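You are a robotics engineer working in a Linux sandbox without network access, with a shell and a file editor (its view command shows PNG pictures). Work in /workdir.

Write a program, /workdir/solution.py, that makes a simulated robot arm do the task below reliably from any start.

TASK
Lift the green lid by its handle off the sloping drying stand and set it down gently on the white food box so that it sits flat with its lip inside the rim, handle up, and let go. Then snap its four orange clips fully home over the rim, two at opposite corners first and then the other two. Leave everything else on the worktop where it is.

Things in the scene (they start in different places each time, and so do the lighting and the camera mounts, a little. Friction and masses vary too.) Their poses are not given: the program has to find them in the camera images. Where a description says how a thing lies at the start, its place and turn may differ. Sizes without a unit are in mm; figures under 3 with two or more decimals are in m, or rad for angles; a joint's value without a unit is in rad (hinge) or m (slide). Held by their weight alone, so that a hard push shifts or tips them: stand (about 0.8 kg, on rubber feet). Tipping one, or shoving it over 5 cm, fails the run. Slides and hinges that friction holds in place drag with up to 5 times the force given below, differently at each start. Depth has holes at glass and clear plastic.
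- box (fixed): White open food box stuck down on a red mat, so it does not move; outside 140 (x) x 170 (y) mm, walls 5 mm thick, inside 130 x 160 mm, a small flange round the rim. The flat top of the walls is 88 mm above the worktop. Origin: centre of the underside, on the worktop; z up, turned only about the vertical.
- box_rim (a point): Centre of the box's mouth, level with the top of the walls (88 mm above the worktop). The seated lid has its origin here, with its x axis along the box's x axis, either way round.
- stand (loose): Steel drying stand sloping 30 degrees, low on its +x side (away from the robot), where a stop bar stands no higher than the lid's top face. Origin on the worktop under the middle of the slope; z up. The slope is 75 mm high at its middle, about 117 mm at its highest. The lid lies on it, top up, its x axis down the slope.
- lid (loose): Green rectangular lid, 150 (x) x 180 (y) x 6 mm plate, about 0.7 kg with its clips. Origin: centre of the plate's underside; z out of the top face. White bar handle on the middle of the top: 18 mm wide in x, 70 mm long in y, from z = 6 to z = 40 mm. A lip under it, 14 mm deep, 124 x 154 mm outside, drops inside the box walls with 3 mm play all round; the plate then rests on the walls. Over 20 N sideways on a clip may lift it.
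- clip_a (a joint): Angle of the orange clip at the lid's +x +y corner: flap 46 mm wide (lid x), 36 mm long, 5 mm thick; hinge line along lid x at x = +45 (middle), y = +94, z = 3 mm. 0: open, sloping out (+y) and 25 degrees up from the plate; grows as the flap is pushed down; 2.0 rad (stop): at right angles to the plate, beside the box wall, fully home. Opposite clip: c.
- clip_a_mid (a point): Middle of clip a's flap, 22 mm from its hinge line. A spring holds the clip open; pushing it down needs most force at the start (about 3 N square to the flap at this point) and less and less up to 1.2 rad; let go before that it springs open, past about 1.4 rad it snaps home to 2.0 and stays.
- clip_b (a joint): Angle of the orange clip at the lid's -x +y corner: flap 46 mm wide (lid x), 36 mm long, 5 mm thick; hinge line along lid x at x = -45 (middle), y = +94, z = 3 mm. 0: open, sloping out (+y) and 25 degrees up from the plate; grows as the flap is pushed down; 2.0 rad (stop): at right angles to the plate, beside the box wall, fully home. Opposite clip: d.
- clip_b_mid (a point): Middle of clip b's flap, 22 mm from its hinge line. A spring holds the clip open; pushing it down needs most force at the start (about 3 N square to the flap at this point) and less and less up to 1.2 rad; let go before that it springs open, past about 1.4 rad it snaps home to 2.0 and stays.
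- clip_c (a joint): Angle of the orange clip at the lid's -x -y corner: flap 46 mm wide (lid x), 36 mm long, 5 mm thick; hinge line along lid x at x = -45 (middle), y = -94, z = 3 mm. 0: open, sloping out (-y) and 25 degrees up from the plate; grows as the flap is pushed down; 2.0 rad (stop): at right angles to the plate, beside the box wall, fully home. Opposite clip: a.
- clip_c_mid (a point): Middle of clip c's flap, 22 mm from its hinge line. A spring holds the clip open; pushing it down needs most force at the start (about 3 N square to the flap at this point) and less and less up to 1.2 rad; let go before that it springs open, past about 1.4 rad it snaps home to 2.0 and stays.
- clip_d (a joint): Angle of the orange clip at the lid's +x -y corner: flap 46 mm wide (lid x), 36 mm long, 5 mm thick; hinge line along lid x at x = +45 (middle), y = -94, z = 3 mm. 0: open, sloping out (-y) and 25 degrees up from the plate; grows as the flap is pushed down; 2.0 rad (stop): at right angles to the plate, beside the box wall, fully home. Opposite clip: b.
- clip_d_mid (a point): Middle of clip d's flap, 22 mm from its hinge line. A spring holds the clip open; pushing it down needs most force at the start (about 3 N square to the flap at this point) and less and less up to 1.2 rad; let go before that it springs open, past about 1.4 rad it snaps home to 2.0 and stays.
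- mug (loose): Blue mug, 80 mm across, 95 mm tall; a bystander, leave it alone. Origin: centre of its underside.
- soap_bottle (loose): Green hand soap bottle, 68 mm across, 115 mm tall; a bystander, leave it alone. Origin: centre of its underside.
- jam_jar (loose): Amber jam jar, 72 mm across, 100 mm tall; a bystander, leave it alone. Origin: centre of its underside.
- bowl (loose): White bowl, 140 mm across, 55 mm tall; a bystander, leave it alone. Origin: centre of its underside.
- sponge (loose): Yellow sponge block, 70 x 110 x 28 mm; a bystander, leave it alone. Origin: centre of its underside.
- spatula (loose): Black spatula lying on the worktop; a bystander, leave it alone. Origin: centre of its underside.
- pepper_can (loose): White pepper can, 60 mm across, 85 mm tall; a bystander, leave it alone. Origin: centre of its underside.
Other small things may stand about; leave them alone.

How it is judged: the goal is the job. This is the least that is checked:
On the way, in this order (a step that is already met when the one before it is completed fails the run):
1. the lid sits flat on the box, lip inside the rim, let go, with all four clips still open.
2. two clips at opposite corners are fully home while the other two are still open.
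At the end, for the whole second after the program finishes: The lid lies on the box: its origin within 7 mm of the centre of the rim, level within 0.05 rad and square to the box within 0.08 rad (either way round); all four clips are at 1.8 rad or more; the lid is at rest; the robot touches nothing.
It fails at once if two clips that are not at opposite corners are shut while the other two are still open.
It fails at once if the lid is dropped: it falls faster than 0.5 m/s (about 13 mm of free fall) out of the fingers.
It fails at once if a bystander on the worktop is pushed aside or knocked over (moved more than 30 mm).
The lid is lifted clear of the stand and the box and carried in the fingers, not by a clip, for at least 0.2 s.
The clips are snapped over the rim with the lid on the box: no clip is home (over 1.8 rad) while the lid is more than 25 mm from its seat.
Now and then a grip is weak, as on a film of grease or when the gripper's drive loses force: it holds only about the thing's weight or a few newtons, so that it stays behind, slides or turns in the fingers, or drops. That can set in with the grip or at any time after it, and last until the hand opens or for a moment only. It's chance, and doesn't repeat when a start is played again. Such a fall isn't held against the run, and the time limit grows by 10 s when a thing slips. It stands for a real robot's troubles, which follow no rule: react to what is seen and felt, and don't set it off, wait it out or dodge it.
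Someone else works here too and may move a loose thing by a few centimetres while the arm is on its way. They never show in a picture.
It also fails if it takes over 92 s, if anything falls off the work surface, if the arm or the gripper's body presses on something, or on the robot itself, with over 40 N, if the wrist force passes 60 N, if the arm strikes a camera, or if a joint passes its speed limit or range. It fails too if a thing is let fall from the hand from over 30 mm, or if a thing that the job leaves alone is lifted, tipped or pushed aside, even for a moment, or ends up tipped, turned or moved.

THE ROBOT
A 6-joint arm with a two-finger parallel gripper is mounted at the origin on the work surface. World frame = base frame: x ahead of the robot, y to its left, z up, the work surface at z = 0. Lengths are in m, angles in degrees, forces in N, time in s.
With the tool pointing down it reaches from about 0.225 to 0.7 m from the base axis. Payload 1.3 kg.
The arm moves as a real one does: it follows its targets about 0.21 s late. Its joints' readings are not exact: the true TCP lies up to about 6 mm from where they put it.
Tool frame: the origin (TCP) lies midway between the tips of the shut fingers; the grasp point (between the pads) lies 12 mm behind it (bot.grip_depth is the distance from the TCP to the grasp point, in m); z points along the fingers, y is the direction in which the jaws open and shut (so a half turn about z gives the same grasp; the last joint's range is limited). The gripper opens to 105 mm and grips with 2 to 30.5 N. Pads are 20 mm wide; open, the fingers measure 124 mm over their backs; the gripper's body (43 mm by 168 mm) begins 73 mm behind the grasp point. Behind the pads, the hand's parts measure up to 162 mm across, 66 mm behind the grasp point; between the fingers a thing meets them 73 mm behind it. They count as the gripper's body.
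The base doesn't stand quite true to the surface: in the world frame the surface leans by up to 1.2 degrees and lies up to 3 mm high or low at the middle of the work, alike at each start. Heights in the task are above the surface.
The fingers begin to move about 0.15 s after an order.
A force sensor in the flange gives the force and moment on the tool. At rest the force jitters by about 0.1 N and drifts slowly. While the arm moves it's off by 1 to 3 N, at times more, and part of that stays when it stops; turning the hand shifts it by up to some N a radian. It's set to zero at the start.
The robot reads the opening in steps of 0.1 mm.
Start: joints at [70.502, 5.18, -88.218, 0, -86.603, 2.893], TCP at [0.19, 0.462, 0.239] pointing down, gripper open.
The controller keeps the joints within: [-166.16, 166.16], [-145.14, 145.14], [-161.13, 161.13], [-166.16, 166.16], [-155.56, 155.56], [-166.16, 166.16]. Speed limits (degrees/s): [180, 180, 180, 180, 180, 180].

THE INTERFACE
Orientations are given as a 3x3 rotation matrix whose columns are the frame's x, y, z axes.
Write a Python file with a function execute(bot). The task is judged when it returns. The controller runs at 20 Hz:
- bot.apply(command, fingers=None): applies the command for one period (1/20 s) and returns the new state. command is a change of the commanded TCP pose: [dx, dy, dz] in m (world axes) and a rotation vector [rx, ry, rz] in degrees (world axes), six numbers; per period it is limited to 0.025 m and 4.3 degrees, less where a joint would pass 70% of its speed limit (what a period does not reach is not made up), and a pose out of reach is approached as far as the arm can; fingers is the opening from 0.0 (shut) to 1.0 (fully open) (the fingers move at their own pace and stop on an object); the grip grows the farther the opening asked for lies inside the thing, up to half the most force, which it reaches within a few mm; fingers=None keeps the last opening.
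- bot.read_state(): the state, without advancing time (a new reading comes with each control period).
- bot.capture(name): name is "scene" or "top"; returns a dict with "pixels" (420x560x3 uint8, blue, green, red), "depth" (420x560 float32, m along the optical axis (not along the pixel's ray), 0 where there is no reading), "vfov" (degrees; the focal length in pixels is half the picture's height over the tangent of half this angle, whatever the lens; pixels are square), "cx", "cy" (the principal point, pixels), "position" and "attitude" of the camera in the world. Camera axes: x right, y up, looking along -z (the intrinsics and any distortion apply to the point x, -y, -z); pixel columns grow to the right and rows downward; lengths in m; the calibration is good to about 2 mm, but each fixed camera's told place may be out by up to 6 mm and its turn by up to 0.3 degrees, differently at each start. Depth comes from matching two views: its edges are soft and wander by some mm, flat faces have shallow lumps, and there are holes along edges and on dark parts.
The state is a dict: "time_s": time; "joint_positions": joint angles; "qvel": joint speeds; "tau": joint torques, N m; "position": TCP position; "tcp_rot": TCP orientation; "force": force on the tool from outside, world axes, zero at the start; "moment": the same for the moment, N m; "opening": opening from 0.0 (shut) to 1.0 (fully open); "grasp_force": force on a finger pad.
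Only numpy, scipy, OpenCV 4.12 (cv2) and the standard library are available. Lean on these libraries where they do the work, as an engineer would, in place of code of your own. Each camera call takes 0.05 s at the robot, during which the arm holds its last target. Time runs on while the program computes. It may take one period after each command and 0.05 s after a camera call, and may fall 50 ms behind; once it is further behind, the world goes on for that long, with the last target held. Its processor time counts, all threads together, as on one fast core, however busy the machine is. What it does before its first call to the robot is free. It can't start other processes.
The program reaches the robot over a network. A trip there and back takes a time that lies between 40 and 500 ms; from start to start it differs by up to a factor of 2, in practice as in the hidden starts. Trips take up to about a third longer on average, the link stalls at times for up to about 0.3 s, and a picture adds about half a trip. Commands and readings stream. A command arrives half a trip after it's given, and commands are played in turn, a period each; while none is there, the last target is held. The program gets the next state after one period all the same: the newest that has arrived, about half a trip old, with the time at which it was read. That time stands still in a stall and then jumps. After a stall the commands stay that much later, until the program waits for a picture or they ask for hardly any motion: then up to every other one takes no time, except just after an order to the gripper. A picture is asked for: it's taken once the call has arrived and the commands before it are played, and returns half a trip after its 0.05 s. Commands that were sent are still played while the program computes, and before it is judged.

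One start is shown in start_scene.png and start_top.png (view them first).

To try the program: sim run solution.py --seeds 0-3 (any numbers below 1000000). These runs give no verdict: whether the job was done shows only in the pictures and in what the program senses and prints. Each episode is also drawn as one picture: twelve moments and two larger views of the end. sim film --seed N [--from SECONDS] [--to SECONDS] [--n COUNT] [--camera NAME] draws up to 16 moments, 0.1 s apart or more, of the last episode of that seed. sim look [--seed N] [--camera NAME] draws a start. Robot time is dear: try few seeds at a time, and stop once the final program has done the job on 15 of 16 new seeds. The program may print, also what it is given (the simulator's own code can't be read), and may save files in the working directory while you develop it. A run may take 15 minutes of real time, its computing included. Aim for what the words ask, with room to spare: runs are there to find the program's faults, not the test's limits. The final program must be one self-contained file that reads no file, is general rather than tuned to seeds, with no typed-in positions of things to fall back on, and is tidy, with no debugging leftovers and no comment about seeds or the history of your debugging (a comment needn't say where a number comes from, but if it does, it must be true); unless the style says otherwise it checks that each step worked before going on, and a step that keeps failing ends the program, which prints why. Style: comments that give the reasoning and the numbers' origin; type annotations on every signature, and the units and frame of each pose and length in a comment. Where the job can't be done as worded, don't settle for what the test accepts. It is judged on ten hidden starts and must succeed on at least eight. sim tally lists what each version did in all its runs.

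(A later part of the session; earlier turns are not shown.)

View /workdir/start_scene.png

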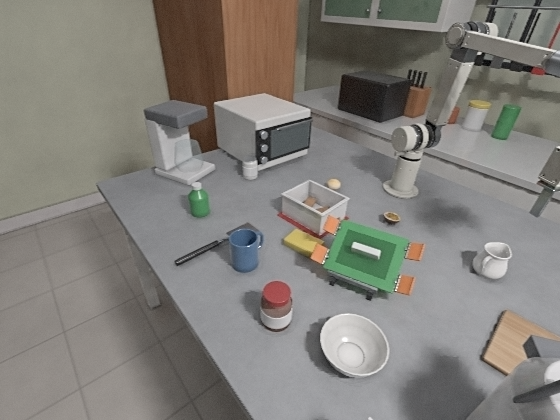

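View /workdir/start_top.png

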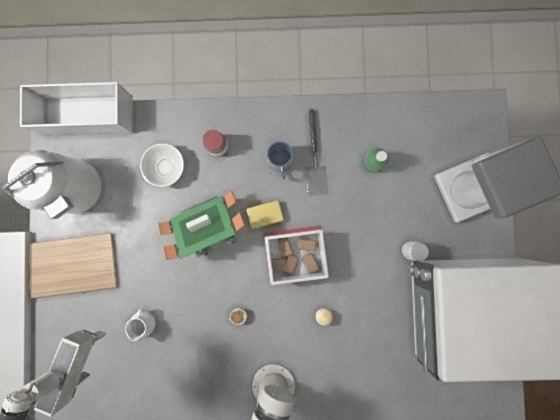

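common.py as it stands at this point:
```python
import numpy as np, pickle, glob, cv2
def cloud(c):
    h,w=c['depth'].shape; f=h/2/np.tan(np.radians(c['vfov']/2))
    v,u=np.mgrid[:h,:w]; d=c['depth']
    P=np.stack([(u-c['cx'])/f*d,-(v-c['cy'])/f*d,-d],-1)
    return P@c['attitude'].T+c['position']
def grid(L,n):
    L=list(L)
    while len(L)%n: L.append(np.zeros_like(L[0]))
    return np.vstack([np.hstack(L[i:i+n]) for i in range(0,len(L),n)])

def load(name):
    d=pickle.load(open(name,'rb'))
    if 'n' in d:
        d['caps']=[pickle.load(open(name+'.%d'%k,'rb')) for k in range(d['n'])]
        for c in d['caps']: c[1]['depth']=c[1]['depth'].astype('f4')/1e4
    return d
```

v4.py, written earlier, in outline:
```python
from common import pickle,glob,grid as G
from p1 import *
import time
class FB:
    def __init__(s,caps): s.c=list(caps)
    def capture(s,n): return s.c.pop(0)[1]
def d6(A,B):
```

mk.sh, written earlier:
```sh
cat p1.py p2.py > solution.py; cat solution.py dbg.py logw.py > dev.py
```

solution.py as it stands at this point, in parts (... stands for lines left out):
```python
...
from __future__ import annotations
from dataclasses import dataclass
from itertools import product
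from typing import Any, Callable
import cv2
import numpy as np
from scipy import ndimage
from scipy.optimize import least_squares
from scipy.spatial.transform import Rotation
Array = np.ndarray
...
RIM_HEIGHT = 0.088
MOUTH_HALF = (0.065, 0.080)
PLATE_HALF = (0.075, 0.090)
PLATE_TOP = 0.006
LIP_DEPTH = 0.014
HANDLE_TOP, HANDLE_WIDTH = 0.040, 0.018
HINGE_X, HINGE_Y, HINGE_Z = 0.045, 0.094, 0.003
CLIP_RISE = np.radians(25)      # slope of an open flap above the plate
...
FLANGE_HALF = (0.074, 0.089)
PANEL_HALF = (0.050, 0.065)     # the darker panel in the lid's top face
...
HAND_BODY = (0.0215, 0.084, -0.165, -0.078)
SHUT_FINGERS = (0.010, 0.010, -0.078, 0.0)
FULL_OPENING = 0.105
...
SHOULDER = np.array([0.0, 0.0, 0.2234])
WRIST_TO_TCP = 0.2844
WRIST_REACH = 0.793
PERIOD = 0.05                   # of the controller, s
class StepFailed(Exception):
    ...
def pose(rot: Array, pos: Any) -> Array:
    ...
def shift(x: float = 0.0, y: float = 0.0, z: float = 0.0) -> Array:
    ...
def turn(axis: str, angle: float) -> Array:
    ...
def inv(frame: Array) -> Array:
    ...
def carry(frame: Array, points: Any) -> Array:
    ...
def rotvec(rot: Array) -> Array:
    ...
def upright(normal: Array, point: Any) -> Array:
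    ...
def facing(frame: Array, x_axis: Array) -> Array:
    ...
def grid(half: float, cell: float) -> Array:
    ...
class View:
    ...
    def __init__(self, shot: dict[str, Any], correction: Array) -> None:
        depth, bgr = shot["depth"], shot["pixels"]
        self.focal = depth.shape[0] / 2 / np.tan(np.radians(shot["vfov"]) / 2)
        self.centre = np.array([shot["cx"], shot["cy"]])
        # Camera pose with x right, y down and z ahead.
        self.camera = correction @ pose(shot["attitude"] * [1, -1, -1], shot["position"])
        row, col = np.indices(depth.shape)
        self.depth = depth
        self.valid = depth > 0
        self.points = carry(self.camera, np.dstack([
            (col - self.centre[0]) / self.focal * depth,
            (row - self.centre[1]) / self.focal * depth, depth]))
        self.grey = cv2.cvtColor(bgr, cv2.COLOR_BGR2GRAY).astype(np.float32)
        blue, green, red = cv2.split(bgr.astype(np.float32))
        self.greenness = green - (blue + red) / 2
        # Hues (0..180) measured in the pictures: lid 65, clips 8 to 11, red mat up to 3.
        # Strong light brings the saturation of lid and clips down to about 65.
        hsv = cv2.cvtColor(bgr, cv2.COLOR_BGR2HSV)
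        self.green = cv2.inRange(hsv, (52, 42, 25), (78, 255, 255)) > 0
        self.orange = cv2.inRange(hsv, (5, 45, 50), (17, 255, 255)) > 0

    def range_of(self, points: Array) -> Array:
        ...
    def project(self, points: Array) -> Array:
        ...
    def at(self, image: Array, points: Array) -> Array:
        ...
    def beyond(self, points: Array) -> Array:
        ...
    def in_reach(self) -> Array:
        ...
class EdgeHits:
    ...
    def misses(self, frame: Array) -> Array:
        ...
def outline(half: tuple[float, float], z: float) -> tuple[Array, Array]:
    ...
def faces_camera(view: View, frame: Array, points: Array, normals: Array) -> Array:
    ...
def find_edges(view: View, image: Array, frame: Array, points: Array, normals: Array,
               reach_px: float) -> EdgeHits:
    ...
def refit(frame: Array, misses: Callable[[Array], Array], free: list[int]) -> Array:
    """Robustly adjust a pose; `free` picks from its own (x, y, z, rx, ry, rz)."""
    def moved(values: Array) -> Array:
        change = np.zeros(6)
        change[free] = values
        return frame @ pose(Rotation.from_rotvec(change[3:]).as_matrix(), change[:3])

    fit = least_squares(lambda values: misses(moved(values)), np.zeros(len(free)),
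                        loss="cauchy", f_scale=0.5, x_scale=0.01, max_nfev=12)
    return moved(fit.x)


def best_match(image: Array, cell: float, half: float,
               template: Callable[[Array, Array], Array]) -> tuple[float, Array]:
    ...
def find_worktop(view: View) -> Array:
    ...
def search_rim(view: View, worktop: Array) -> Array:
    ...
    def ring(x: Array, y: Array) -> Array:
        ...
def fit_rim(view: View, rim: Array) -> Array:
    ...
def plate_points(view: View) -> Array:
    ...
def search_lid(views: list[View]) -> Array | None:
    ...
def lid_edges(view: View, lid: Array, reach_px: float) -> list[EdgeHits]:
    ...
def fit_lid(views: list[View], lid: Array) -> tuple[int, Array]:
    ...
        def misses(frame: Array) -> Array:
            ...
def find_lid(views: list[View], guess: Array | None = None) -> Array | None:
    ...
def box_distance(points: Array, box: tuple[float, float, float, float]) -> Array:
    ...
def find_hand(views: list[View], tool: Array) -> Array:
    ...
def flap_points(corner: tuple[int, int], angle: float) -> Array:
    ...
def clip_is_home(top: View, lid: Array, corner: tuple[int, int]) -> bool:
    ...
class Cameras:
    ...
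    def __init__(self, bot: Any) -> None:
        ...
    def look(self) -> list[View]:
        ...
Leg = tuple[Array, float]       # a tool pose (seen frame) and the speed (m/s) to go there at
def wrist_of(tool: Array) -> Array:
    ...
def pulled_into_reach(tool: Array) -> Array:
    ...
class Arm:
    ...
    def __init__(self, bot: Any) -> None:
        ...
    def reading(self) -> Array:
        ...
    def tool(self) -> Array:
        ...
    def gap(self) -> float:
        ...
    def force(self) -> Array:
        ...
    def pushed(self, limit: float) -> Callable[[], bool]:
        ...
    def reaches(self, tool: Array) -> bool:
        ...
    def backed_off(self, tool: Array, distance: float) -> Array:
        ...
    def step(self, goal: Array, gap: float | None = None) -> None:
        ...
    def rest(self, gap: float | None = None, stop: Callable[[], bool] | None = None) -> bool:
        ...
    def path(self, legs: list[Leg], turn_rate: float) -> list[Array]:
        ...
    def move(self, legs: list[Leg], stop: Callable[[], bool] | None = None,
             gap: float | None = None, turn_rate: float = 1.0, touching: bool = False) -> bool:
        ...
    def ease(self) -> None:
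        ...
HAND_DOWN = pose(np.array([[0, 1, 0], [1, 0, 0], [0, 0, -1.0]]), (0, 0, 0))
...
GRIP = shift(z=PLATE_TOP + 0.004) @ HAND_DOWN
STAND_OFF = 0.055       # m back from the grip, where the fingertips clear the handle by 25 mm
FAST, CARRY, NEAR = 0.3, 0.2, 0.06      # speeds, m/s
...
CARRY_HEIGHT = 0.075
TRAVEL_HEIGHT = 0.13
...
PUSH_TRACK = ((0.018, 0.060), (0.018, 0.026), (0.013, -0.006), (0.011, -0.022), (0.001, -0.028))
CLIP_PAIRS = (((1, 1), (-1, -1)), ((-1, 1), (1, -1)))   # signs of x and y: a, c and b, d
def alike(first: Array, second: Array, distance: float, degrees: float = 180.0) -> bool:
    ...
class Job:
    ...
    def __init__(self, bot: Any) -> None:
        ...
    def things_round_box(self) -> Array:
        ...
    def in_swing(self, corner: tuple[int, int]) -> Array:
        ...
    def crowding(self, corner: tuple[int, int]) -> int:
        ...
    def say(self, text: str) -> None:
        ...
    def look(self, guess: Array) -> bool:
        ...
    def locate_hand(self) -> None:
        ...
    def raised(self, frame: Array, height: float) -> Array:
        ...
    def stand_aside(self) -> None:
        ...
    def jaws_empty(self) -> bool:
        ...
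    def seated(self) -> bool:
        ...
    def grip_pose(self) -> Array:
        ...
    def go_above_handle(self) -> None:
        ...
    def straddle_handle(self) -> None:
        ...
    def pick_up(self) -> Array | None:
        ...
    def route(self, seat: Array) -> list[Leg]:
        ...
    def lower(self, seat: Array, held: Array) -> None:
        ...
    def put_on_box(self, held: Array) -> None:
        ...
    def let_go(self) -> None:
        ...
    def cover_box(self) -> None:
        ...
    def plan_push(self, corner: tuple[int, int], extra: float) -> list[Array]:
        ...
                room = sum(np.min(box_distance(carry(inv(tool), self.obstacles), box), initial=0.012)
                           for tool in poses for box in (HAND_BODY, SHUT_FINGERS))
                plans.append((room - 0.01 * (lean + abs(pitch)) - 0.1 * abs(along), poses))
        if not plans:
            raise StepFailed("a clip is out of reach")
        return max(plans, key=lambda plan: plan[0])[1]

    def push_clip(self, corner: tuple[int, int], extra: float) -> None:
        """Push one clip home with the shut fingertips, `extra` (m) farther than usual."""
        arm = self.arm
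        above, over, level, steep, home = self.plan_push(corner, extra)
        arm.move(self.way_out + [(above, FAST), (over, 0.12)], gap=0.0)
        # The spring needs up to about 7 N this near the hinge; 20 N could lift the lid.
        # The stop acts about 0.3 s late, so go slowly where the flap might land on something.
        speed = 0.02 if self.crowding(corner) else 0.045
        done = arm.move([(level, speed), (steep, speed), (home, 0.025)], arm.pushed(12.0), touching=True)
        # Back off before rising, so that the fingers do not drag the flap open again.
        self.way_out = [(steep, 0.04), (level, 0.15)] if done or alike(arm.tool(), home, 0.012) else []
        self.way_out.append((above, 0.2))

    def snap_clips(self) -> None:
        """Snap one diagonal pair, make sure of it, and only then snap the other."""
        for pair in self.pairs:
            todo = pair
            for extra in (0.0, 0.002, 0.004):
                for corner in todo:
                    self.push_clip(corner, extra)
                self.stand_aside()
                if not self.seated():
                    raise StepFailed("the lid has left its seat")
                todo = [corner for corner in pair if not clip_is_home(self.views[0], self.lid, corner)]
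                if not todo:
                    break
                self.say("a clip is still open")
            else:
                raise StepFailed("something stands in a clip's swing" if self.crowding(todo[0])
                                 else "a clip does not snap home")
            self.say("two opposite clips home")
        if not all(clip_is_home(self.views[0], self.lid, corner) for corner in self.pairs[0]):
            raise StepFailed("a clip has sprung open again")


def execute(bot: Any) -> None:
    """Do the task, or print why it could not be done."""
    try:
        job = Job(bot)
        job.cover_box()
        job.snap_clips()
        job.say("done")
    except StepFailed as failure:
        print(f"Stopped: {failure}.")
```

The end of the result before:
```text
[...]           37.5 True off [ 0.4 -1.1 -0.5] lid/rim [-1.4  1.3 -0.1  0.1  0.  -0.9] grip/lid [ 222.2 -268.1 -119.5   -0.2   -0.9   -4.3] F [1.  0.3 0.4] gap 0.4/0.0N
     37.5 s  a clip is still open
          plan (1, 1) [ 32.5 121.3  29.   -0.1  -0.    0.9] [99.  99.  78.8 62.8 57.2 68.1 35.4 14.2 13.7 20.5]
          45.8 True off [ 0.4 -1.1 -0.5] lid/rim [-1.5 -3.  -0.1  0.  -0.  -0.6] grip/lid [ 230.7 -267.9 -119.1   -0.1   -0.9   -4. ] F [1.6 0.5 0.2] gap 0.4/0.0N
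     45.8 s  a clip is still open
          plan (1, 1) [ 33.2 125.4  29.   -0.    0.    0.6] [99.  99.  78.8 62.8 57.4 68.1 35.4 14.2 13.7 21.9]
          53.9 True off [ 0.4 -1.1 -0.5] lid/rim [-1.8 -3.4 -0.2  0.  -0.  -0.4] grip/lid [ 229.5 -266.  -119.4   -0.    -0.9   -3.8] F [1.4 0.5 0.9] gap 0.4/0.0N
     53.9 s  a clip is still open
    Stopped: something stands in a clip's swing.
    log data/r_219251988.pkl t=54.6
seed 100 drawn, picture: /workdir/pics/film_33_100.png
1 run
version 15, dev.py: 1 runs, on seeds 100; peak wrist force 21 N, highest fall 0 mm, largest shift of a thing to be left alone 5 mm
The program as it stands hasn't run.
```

```bash
cd /workdir; python - <<'E'
from common import load
from dev import *
from v4 import FB
d=load('data/r_219251988.pkl');C=Cameras(FB(d['caps']));L=[]
for v,(n,c,s,i) in zip(C.first,d['caps']):
    uv=v.project(carry(C.rim@shift(.08,.14,.007),grid(.07,.0002))).astype('f4');im=cv2.remap(c['pixels'],uv[...,0],uv[...,1],cv2.INTER_CUBIC)
    f=lambda x,y:(int((y-.14)*5000+350),int((x-.08)*5000+350))
    cv2.rectangle(im,f(.022,.094),f(.068,.130),(255,0,255),1);cv2.rectangle(im,f(.019,.091),f(.065,.127),(0,255,255),1);L.append(im)
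cv2.imwrite('a.png',np.hstack(L))
E
```

View /workdir/a.png

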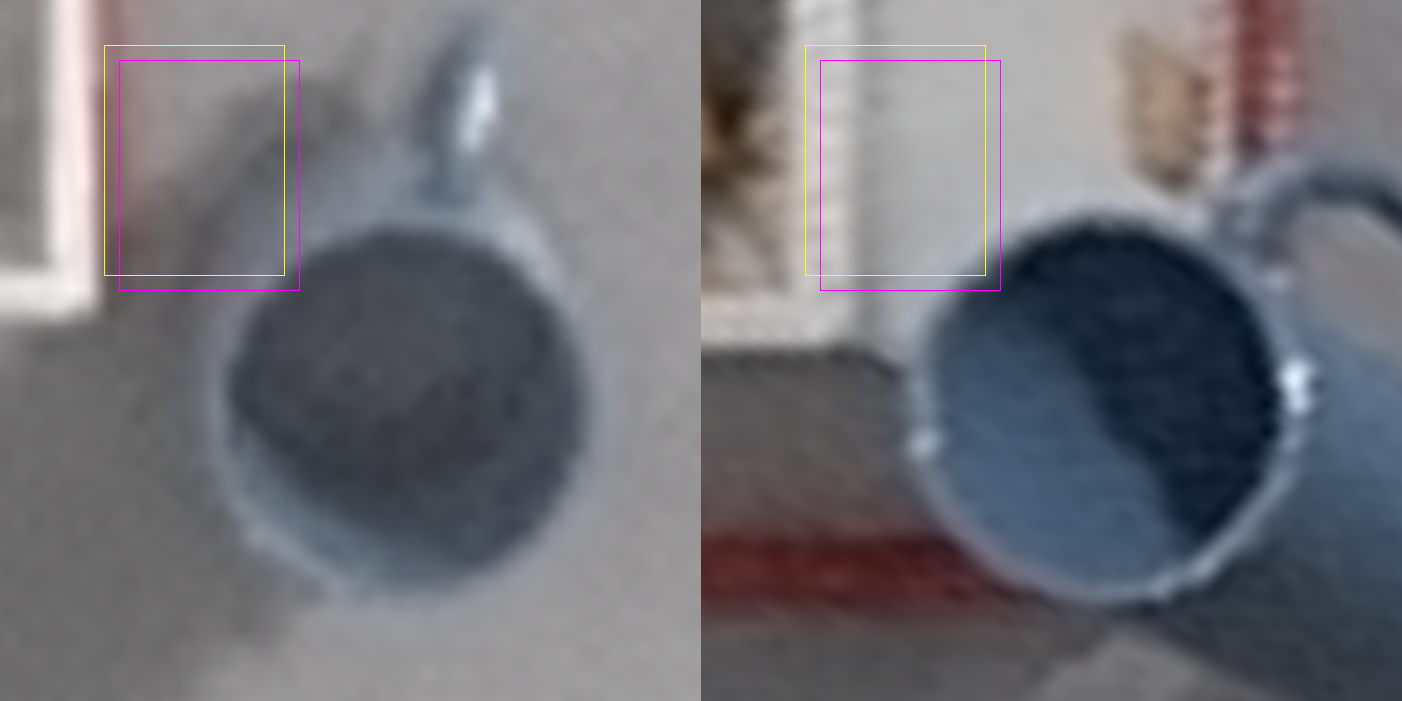

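```bash
cd /workdir; python - <<'E'
s=open('p2.py').read()
a=s.index("    def push_clip"); b=s.index("def execute")
s=s[:a]+'''    def push_clip(self, corner: tuple[int, int], extra: float) -> None:
        """Push one clip home with the shut fingertips, `extra` (m) farther than usual."""
        arm = self.arm
        above, over, level, steep, home = self.plan_push(corner, extra)
        arm.move(self.way_out + [(above, FAST), (over, 0.12)], gap=0.0)
        # The stop acts about 0.3 s late, so go slowly where the flap might land on something.
        speed = 0.02 if self.crowding(corner) else 0.045
        # The spring needs up to about 7 N this near the hinge; 20 N could lift the lid.
        arm.move([(level, speed), (steep, speed), (home, 0.025)], arm.pushed(12.0), touching=True)
        if alike(arm.tool(), home, 0.012):
            # Back off before rising, so that the fingers do not drag the flap open again.
            self.way_out = [(steep, 0.04), (level, 0.15), (above, 0.2)]
            return
        self.way_out = [(above, 0.2)]
        if self.crowding(corner):
            # Pushing harder, or again, would only move a thing that is to be left alone.
            self.stand_aside()
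            raise StepFailed("something that may not be moved stands in a clip's swing")

    def snap_clips(self) -> None:
        """Snap one diagonal pair, make sure of it, and only then snap the other."""
        for pair in self.pairs:
            todo = pair
            for extra in (0.0, 0.002, 0.004):
                for corner in todo:
                    self.push_clip(corner, extra)
                self.stand_aside()
                if not self.seated():
                    raise StepFailed("the lid has left its seat")
                todo = [corner for corner in pair if not clip_is_home(self.views[0], self.lid, corner)]
                if not todo:
                    break
                self.say("a clip is still open")
            else:
                raise StepFailed("a clip does not snap home")
            self.say("two opposite clips home")
        if not all(clip_is_home(self.views[0], self.lid, corner) for corner in self.pairs[0]):
            raise StepFailed("a clip has sprung open again")


'''+s[b:]
open('p2.py','w').write(s)
s=open('p1.py').read()
s=s.replace("""        # Strong light brings the saturation of lid and clips down to about 65.
""","""        # Strong light brings the lid's saturation down to about 65, the clips' to about 80.
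""")
s=s.replace('''    def moved(values: Array) -> Array:
        change''','''    def moved(values: Array) -> Array:
        change''')
s=s.replace('''\n\nFrames
''','''

Both cameras are matched to each other on the box, and the arm to them on the hand's body.
The lid is measured again at every step, so a moved stand or a slip is seen and made good.

Frames
''')
open('p1.py','w').write(s)
E
sh mk.sh; sim run solution.py --seeds 200-203
```

```text
seed 200: ran (59.54 s, 2.48 s of it while the program computed)
  peaks (forces smoothed over 0.04 s; joint_speed as a share of its limit): {'wrist_N': 10.09, 'joint_speed': 0.57}
  printed:
     10.9 s  lid lifted
     26.7 s  lid seated and let go
     42.1 s  two opposite clips home
     57.3 s  two opposite clips home
     57.3 s  done
seed 201: ran (53.63 s, 2.53 s of it while the program computed)
  peaks (forces smoothed over 0.04 s; joint_speed as a share of its limit): {'wrist_N': 8.2, 'joint_speed': 0.41}
  printed:
     10.6 s  lid lifted
     24.1 s  lid seated and let go
     37.7 s  two opposite clips home
     51.5 s  two opposite clips home
     51.5 s  done
seed 202: ran (54.21 s, 2.38 s of it while the program computed)
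  peaks (forces smoothed over 0.04 s; joint_speed as a share of its limit): {'wrist_N': 8.21, 'joint_speed': 0.31}
  printed:
     11.5 s  lid lifted
     24.0 s  lid seated and let go
     37.9 s  two opposite clips home
     52.0 s  two opposite clips home
     52.0 s  done
seed 203: ran (53.05 s, 2.69 s of it while the program computed)
  peaks (forces smoothed over 0.04 s; joint_speed as a share of its limit): {'wrist_N': 10.23, 'joint_speed': 0.59}
  printed:
     10.2 s  lid lifted
     23.7 s  lid seated and let go
     37.3 s  two opposite clips home
     51.1 s  two opposite clips home
     51.1 s  done
seed 200 drawn, picture: /workdir/pics/film_37_200.png
seed 201 drawn, picture: /workdir/pics/film_37_201.png
seed 202 drawn, picture: /workdir/pics/film_37_202.png
seed 203 drawn, picture: /workdir/pics/film_37_203.png
4 run
```

```bash
cd /workdir; sim run solution.py --seeds 204-207; sim tally | tail -2
```

```text
seed 204: ran (52.61 s, 2.61 s of it while the program computed)
  peaks (forces smoothed over 0.04 s; joint_speed as a share of its limit): {'wrist_N': 8.39, 'joint_speed': 0.6}
  printed:
      9.9 s  lid lifted
     23.2 s  lid seated and let go
     36.7 s  two opposite clips home
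     50.7 s  two opposite clips home
     50.7 s  done
seed 205: ran (55.59 s, 2.59 s of it while the program computed)
  peaks (forces smoothed over 0.04 s; joint_speed as a share of its limit): {'wrist_N': 10.15, 'joint_speed': 0.39}
  printed:
     10.6 s  lid lifted
     25.3 s  lid seated and let go
     39.2 s  two opposite clips home
     53.4 s  two opposite clips home
     53.4 s  done
seed 206: ran (53.57 s, 2.65 s of it while the program computed)
  peaks (forces smoothed over 0.04 s; joint_speed as a share of its limit): {'wrist_N': 8.74, 'joint_speed': 0.49}
  printed:
     10.8 s  lid lifted
     23.9 s  lid seated and let go
     37.6 s  two opposite clips home
     51.6 s  two opposite clips home
     51.6 s  done
seed 207: ran (52.88 s, 2.64 s of it while the program computed)
  peaks (forces smoothed over 0.04 s; joint_speed as a share of its limit): {'wrist_N': 7.62, 'joint_speed': 0.31}
  printed:
     10.3 s  lid lifted
     23.6 s  lid seated and let go
     37.2 s  two opposite clips home
     50.8 s  two opposite clips home
     50.8 s  done
seed 204 drawn, picture: /workdir/pics/film_41_204.png
seed 205 drawn, picture: /workdir/pics/film_41_205.png
seed 206 drawn, picture: /workdir/pics/film_41_206.png
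seed 207 drawn, picture: /workdir/pics/film_41_207.png
4 run
version 15, dev.py: 1 runs, on seeds 100; peak wrist force 21 N, highest fall 0 mm, largest shift of a thing to be left alone 5 mm
version 16, solution.py as it stands: 8 runs, on seeds 200-207; peak wrist force 10 N, highest fall 0 mm, largest shift of a thing to be left alone 1 mm
```

```bash
cd /workdir; (cat solution.py dbg.py; cat <<'E'
_i2=Job.__init__
def _i3(j,b):
    _i2(j,b); j.lid=shift(-.02,.03)@j.lid
Job.__init__=_i3
_l2=Job.look;_n=[0]
def _l3(j,g):
    r=_l2(j,g);_n[0]+=1
    if _n[0]==1: j.lid=shift(.025,-.02)@j.lid
    return r
Job.look=_l3
E
cat logw.py) > dev2.py; sim run dev2.py --seeds 6 | cut -c1-190; sim tally | tail -1
```

```text
seed 6: ran (61.83 s, 3.22 s of it while the program computed)
  peaks (forces smoothed over 0.04 s; joint_speed as a share of its limit): {'wrist_N': 8.4, 'joint_speed': 0.39}
  printed:
          box [ 435.9 -142.5   85.6] lid [524.6 238.3  90.1] room [((1, 1), 0), ((-1, -1), 0), ((-1, 1), 0), ((1, -1), 0)]
          4.6 True off [0. 0. 0.] lid/rim [ 65.6 385.   -1.1  -1.3  30.3   3.6] grip/lid [ 30.5 -17.8 -45.5   0.1   0.2  -0.5] F [-3.  -0.1  0.8] gap 105.0/0.0N
          9.4 True off [-1.8  1.3 -3. ] lid/rim [ 66.2 385.2  -1.2  -1.   30.    4. ] grip/lid [-20.5  20.  -12.2   0.3  -0.2   0.4] F [-2.4 -0.3  0.6] gap 105.0/0.0N
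      9.4 s  the handle is not between the fingers
          14.9 True off [-2.4  1.  -2.4] lid/rim [ 65.9 385.1  -1.1  -1.1  30.    3.6] grip/lid [ 0.4 -0.9 -0.3  0.  -0.  -0.4] F [-3.   0.5  1.6] gap 105.0/0.0N
          17.9 True off [-2.6  1.2 -2.7] lid/rim [ 76.  385.9  16.3  -1.   30.2   3.9] grip/lid [ 0.6 -1.3  0.4 -0.2 -0.  -0.1] F [-3.3  0.7 -7.8] gap 18.0/15.2N
     17.9 s  lid lifted
          23.2 True off [-2.6  1.2 -2.7] lid/rim [ 4.4  2.4 40.2  0.4 -0.4  0.1] grip/lid [-1.6 -5.4  0.   0.2 -0.4 -0. ] F [-2.   0.6 -6.4] gap 18.0/15.2N
          25.2 True off [-2.6  1.2 -2.7] lid/rim [-0.3 -0.4 20.1 -0.1 -0.1  0. ] grip/lid [-1.3 -5.   0.1  0.3 -0.3  0. ] F [-1.5  0.8 -6.2] gap 18.0/15.2N
          28.8 True off [-2.6  1.2 -2.7] lid/rim [ 1.1 -0.5  0.3  0.3 -0.2 -0.2] grip/lid [-1.5 -4.8  0.4  0.2 -0.6 -0.1] F [-5.2  1.3  6.4] gap 18.0/15.2N
          32.0 True off [-2.6  1.2 -2.7] lid/rim [ 1.4 -0.6  0.3  0.1 -0.1 -0.4] grip/lid [ -0.7  -5.6 -53.8   0.3  -0.4  -0.3] F [-2.6  0.6 -0.8] gap 105.0/0.0N
     32.0 s  lid seated and let go
          45.6 True off [ 4.3  0.9 -1.7] lid/rim [ 2.3  1.5  0.3  0.2 -0.  -1. ] grip/lid [ 193.7  -37.  -118.8    0.1   -1.    -4.3] F [-1.7  0.1  0.5] gap 0.4/0.0N
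     45.6 s  two opposite clips home
          59.1 True off [ 4.3  0.9 -1.7] lid/rim [2.  2.  0.3 0.1 0.  0.2] grip/lid [ 195.7  -33.  -119.2   -0.    -0.9   -3.1] F [-2.1  0.1  0. ] gap 0.4/0.0N
     59.1 s  two opposite clips home
     59.1 s  done
    log data/r_219641926.pkl t=59.9
seed 6 drawn, picture: /workdir/pics/film_42_6.png
1 run
version 17, dev2.py: 1 runs, on seeds 6; peak wrist force 8 N, highest fall 0 mm, largest shift of a thing to be left alone 0 mm
```

```bash
cd /workdir; sim run solution.py --seeds 208-211; sim run solution.py --seeds 212-215; sim tally | tail -3
```

```text
seed 208: ran (50.93 s, 2.47 s of it while the program computed)
  peaks (forces smoothed over 0.04 s; joint_speed as a share of its limit): {'wrist_N': 10.07, 'joint_speed': 0.59}
  printed:
     10.6 s  lid lifted
     22.2 s  lid seated and let go
     35.5 s  two opposite clips home
     49.0 s  two opposite clips home
     49.0 s  done
seed 209: ran (54.11 s, 2.61 s of it while the program computed)
  peaks (forces smoothed over 0.04 s; joint_speed as a share of its limit): {'wrist_N': 9.75, 'joint_speed': 0.6}
  printed:
     11.1 s  lid lifted
     24.5 s  lid seated and let go
     38.2 s  two opposite clips home
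     52.1 s  two opposite clips home
     52.1 s  done
seed 210: ran (54.75 s, 2.52 s of it while the program computed)
  peaks (forces smoothed over 0.04 s; joint_speed as a share of its limit): {'wrist_N': 9.6, 'joint_speed': 0.6}
  printed:
     11.5 s  lid lifted
     23.9 s  lid seated and let go
     37.9 s  two opposite clips home
     52.6 s  two opposite clips home
     52.6 s  done
seed 211: ran (55.16 s, 2.49 s of it while the program computed)
  peaks (forces smoothed over 0.04 s; joint_speed as a share of its limit): {'wrist_N': 8.14, 'joint_speed': 0.42}
  printed:
     10.4 s  lid lifted
     24.2 s  lid seated and let go
     38.5 s  two opposite clips home
     53.0 s  two opposite clips home
     53.0 s  done
seed 208 drawn, picture: /workdir/pics/film_46_208.png
seed 209 drawn, picture: /workdir/pics/film_46_209.png
seed 210 drawn, picture: /workdir/pics/film_46_210.png
seed 211 drawn, picture: /workdir/pics/film_46_211.png
4 run
seed 212: ran (53.28 s, 2.62 s of it while the program computed)
  peaks (forces smoothed over 0.04 s; joint_speed as a share of its limit): {'wrist_N': 9.91, 'joint_speed': 0.59}
  printed:
     10.7 s  lid lifted
     24.0 s  lid seated and let go
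     37.7 s  two opposite clips home
     51.3 s  two opposite clips home
     51.3 s  done
seed 213: ran (55.51 s, 2.58 s of it while the program computed)
  peaks (forces smoothed over 0.04 s; joint_speed as a share of its limit): {'wrist_N': 8.06, 'joint_speed': 0.6}
  printed:
     11.2 s  lid lifted
     25.4 s  lid seated and let go
     39.2 s  two opposite clips home
     53.4 s  two opposite clips home
     53.4 s  done
seed 214: ran (52.23 s, 2.54 s of it while the program computed)
  peaks (forces smoothed over 0.04 s; joint_speed as a share of its limit): {'wrist_N': 8.6, 'joint_speed': 0.35}
  printed:
     10.3 s  lid lifted
     23.2 s  lid seated and let go
     36.6 s  two opposite clips home
     50.2 s  two opposite clips home
     50.2 s  done
seed 215: ran (56.56 s, 2.53 s of it while the program computed)
  peaks (forces smoothed over 0.04 s; joint_speed as a share of its limit): {'wrist_N': 9.14, 'joint_speed': 0.44}
  printed:
     10.8 s  lid lifted
     25.0 s  lid seated and let go
     39.7 s  two opposite clips home
     54.5 s  two opposite clips home
     54.5 s  done
seed 212 drawn, picture: /workdir/pics/film_50_212.png
seed 213 drawn, picture: /workdir/pics/film_50_213.png
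seed 214 drawn, picture: /workdir/pics/film_50_214.png
seed 215 drawn, picture: /workdir/pics/film_50_215.png
4 run
version 15, dev.py: 1 runs, on seeds 100; peak wrist force 21 N, highest fall 0 mm, largest shift of a thing to be left alone 5 mm
version 16, solution.py as it stands: 16 runs, on seeds 200-215; peak wrist force 10 N, highest fall 0 mm, largest shift of a thing to be left alone 1 mm
version 17, dev2.py: 1 runs, on seeds 6; peak wrist force 8 N, highest fall 0 mm, largest shift of a thing to be left alone 0 mm
```

```bash
cd /workdir; python - <<'E'
from common import *
L=[]
for s in range(200,216):
    im=cv2.imread(glob.glob(f'pics/film_*_{s}.png')[0]);o=[]
    for x0 in (0,600):
        v=im[675:,x0:x0+600];h=cv2.cvtColor(v,cv2.COLOR_BGR2HSV);g=cv2.inRange(h,(52,60,25),(78,255,255));g[:110]=0
        k,lab,st,c=cv2.connectedComponentsWithStats(g);c=c[1+st[1:,4].argmax()]
        o.append(cv2.resize(cv2.getRectSubPix(v,(124,124),(float(c[0]),float(c[1])+(12 if x0 else 0))),None,fx=2,fy=2,interpolation=cv2.INTER_CUBIC))
    o=np.hstack(o);cv2.putText(o,str(s),(4,18),0,.6,(0,255,255),2);L.append(o)
cv2.imwrite('a.png',grid(L,4))
E
python - <<'E'
import ast
t=ast.parse(open('/workdir/solution.py').read())
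print([f.name for f in ast.walk(t) if isinstance(f,ast.FunctionDef) and (f.returns is None or any(a.annotation is None and a.arg!='self' for a in f.args.args))])
E
grep -n -i -E "seed|DBG|open\(|pickle" solution.py; wc -l solution.py
```

View /workdir/a.png

```text
[]
969 solution.py
```

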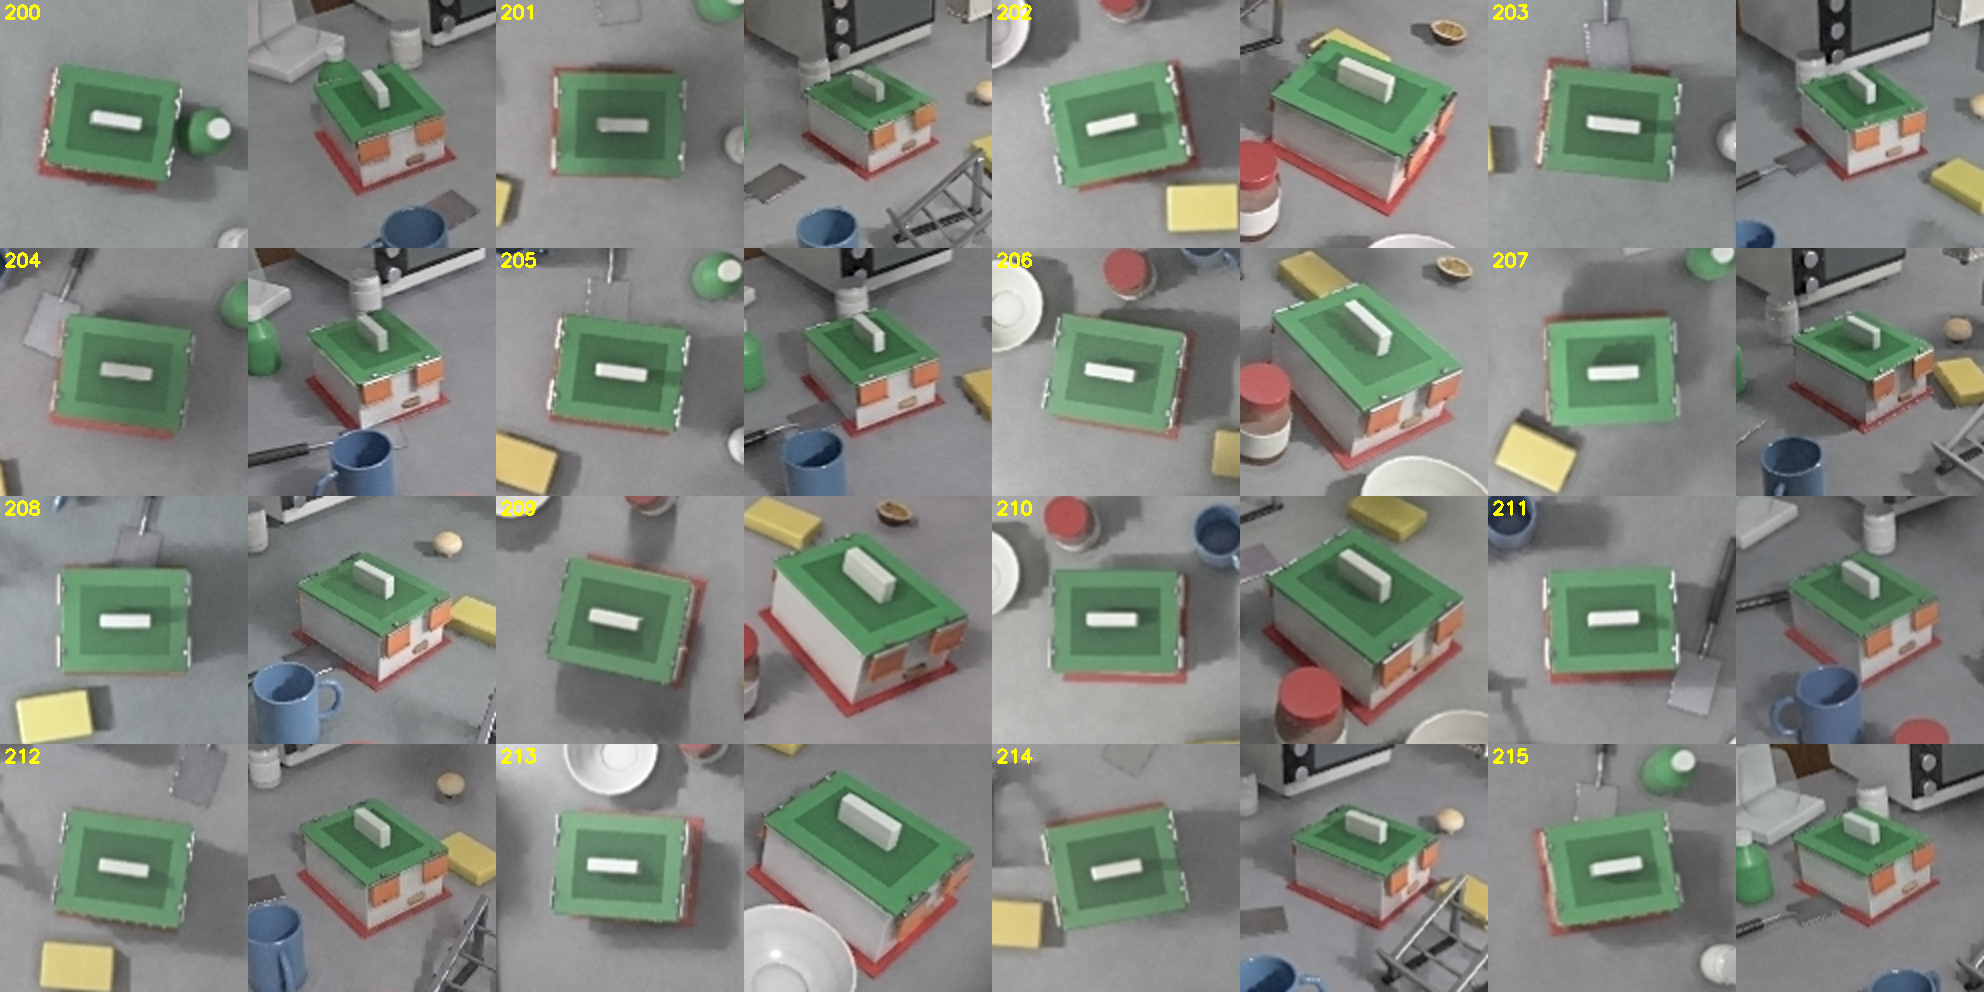

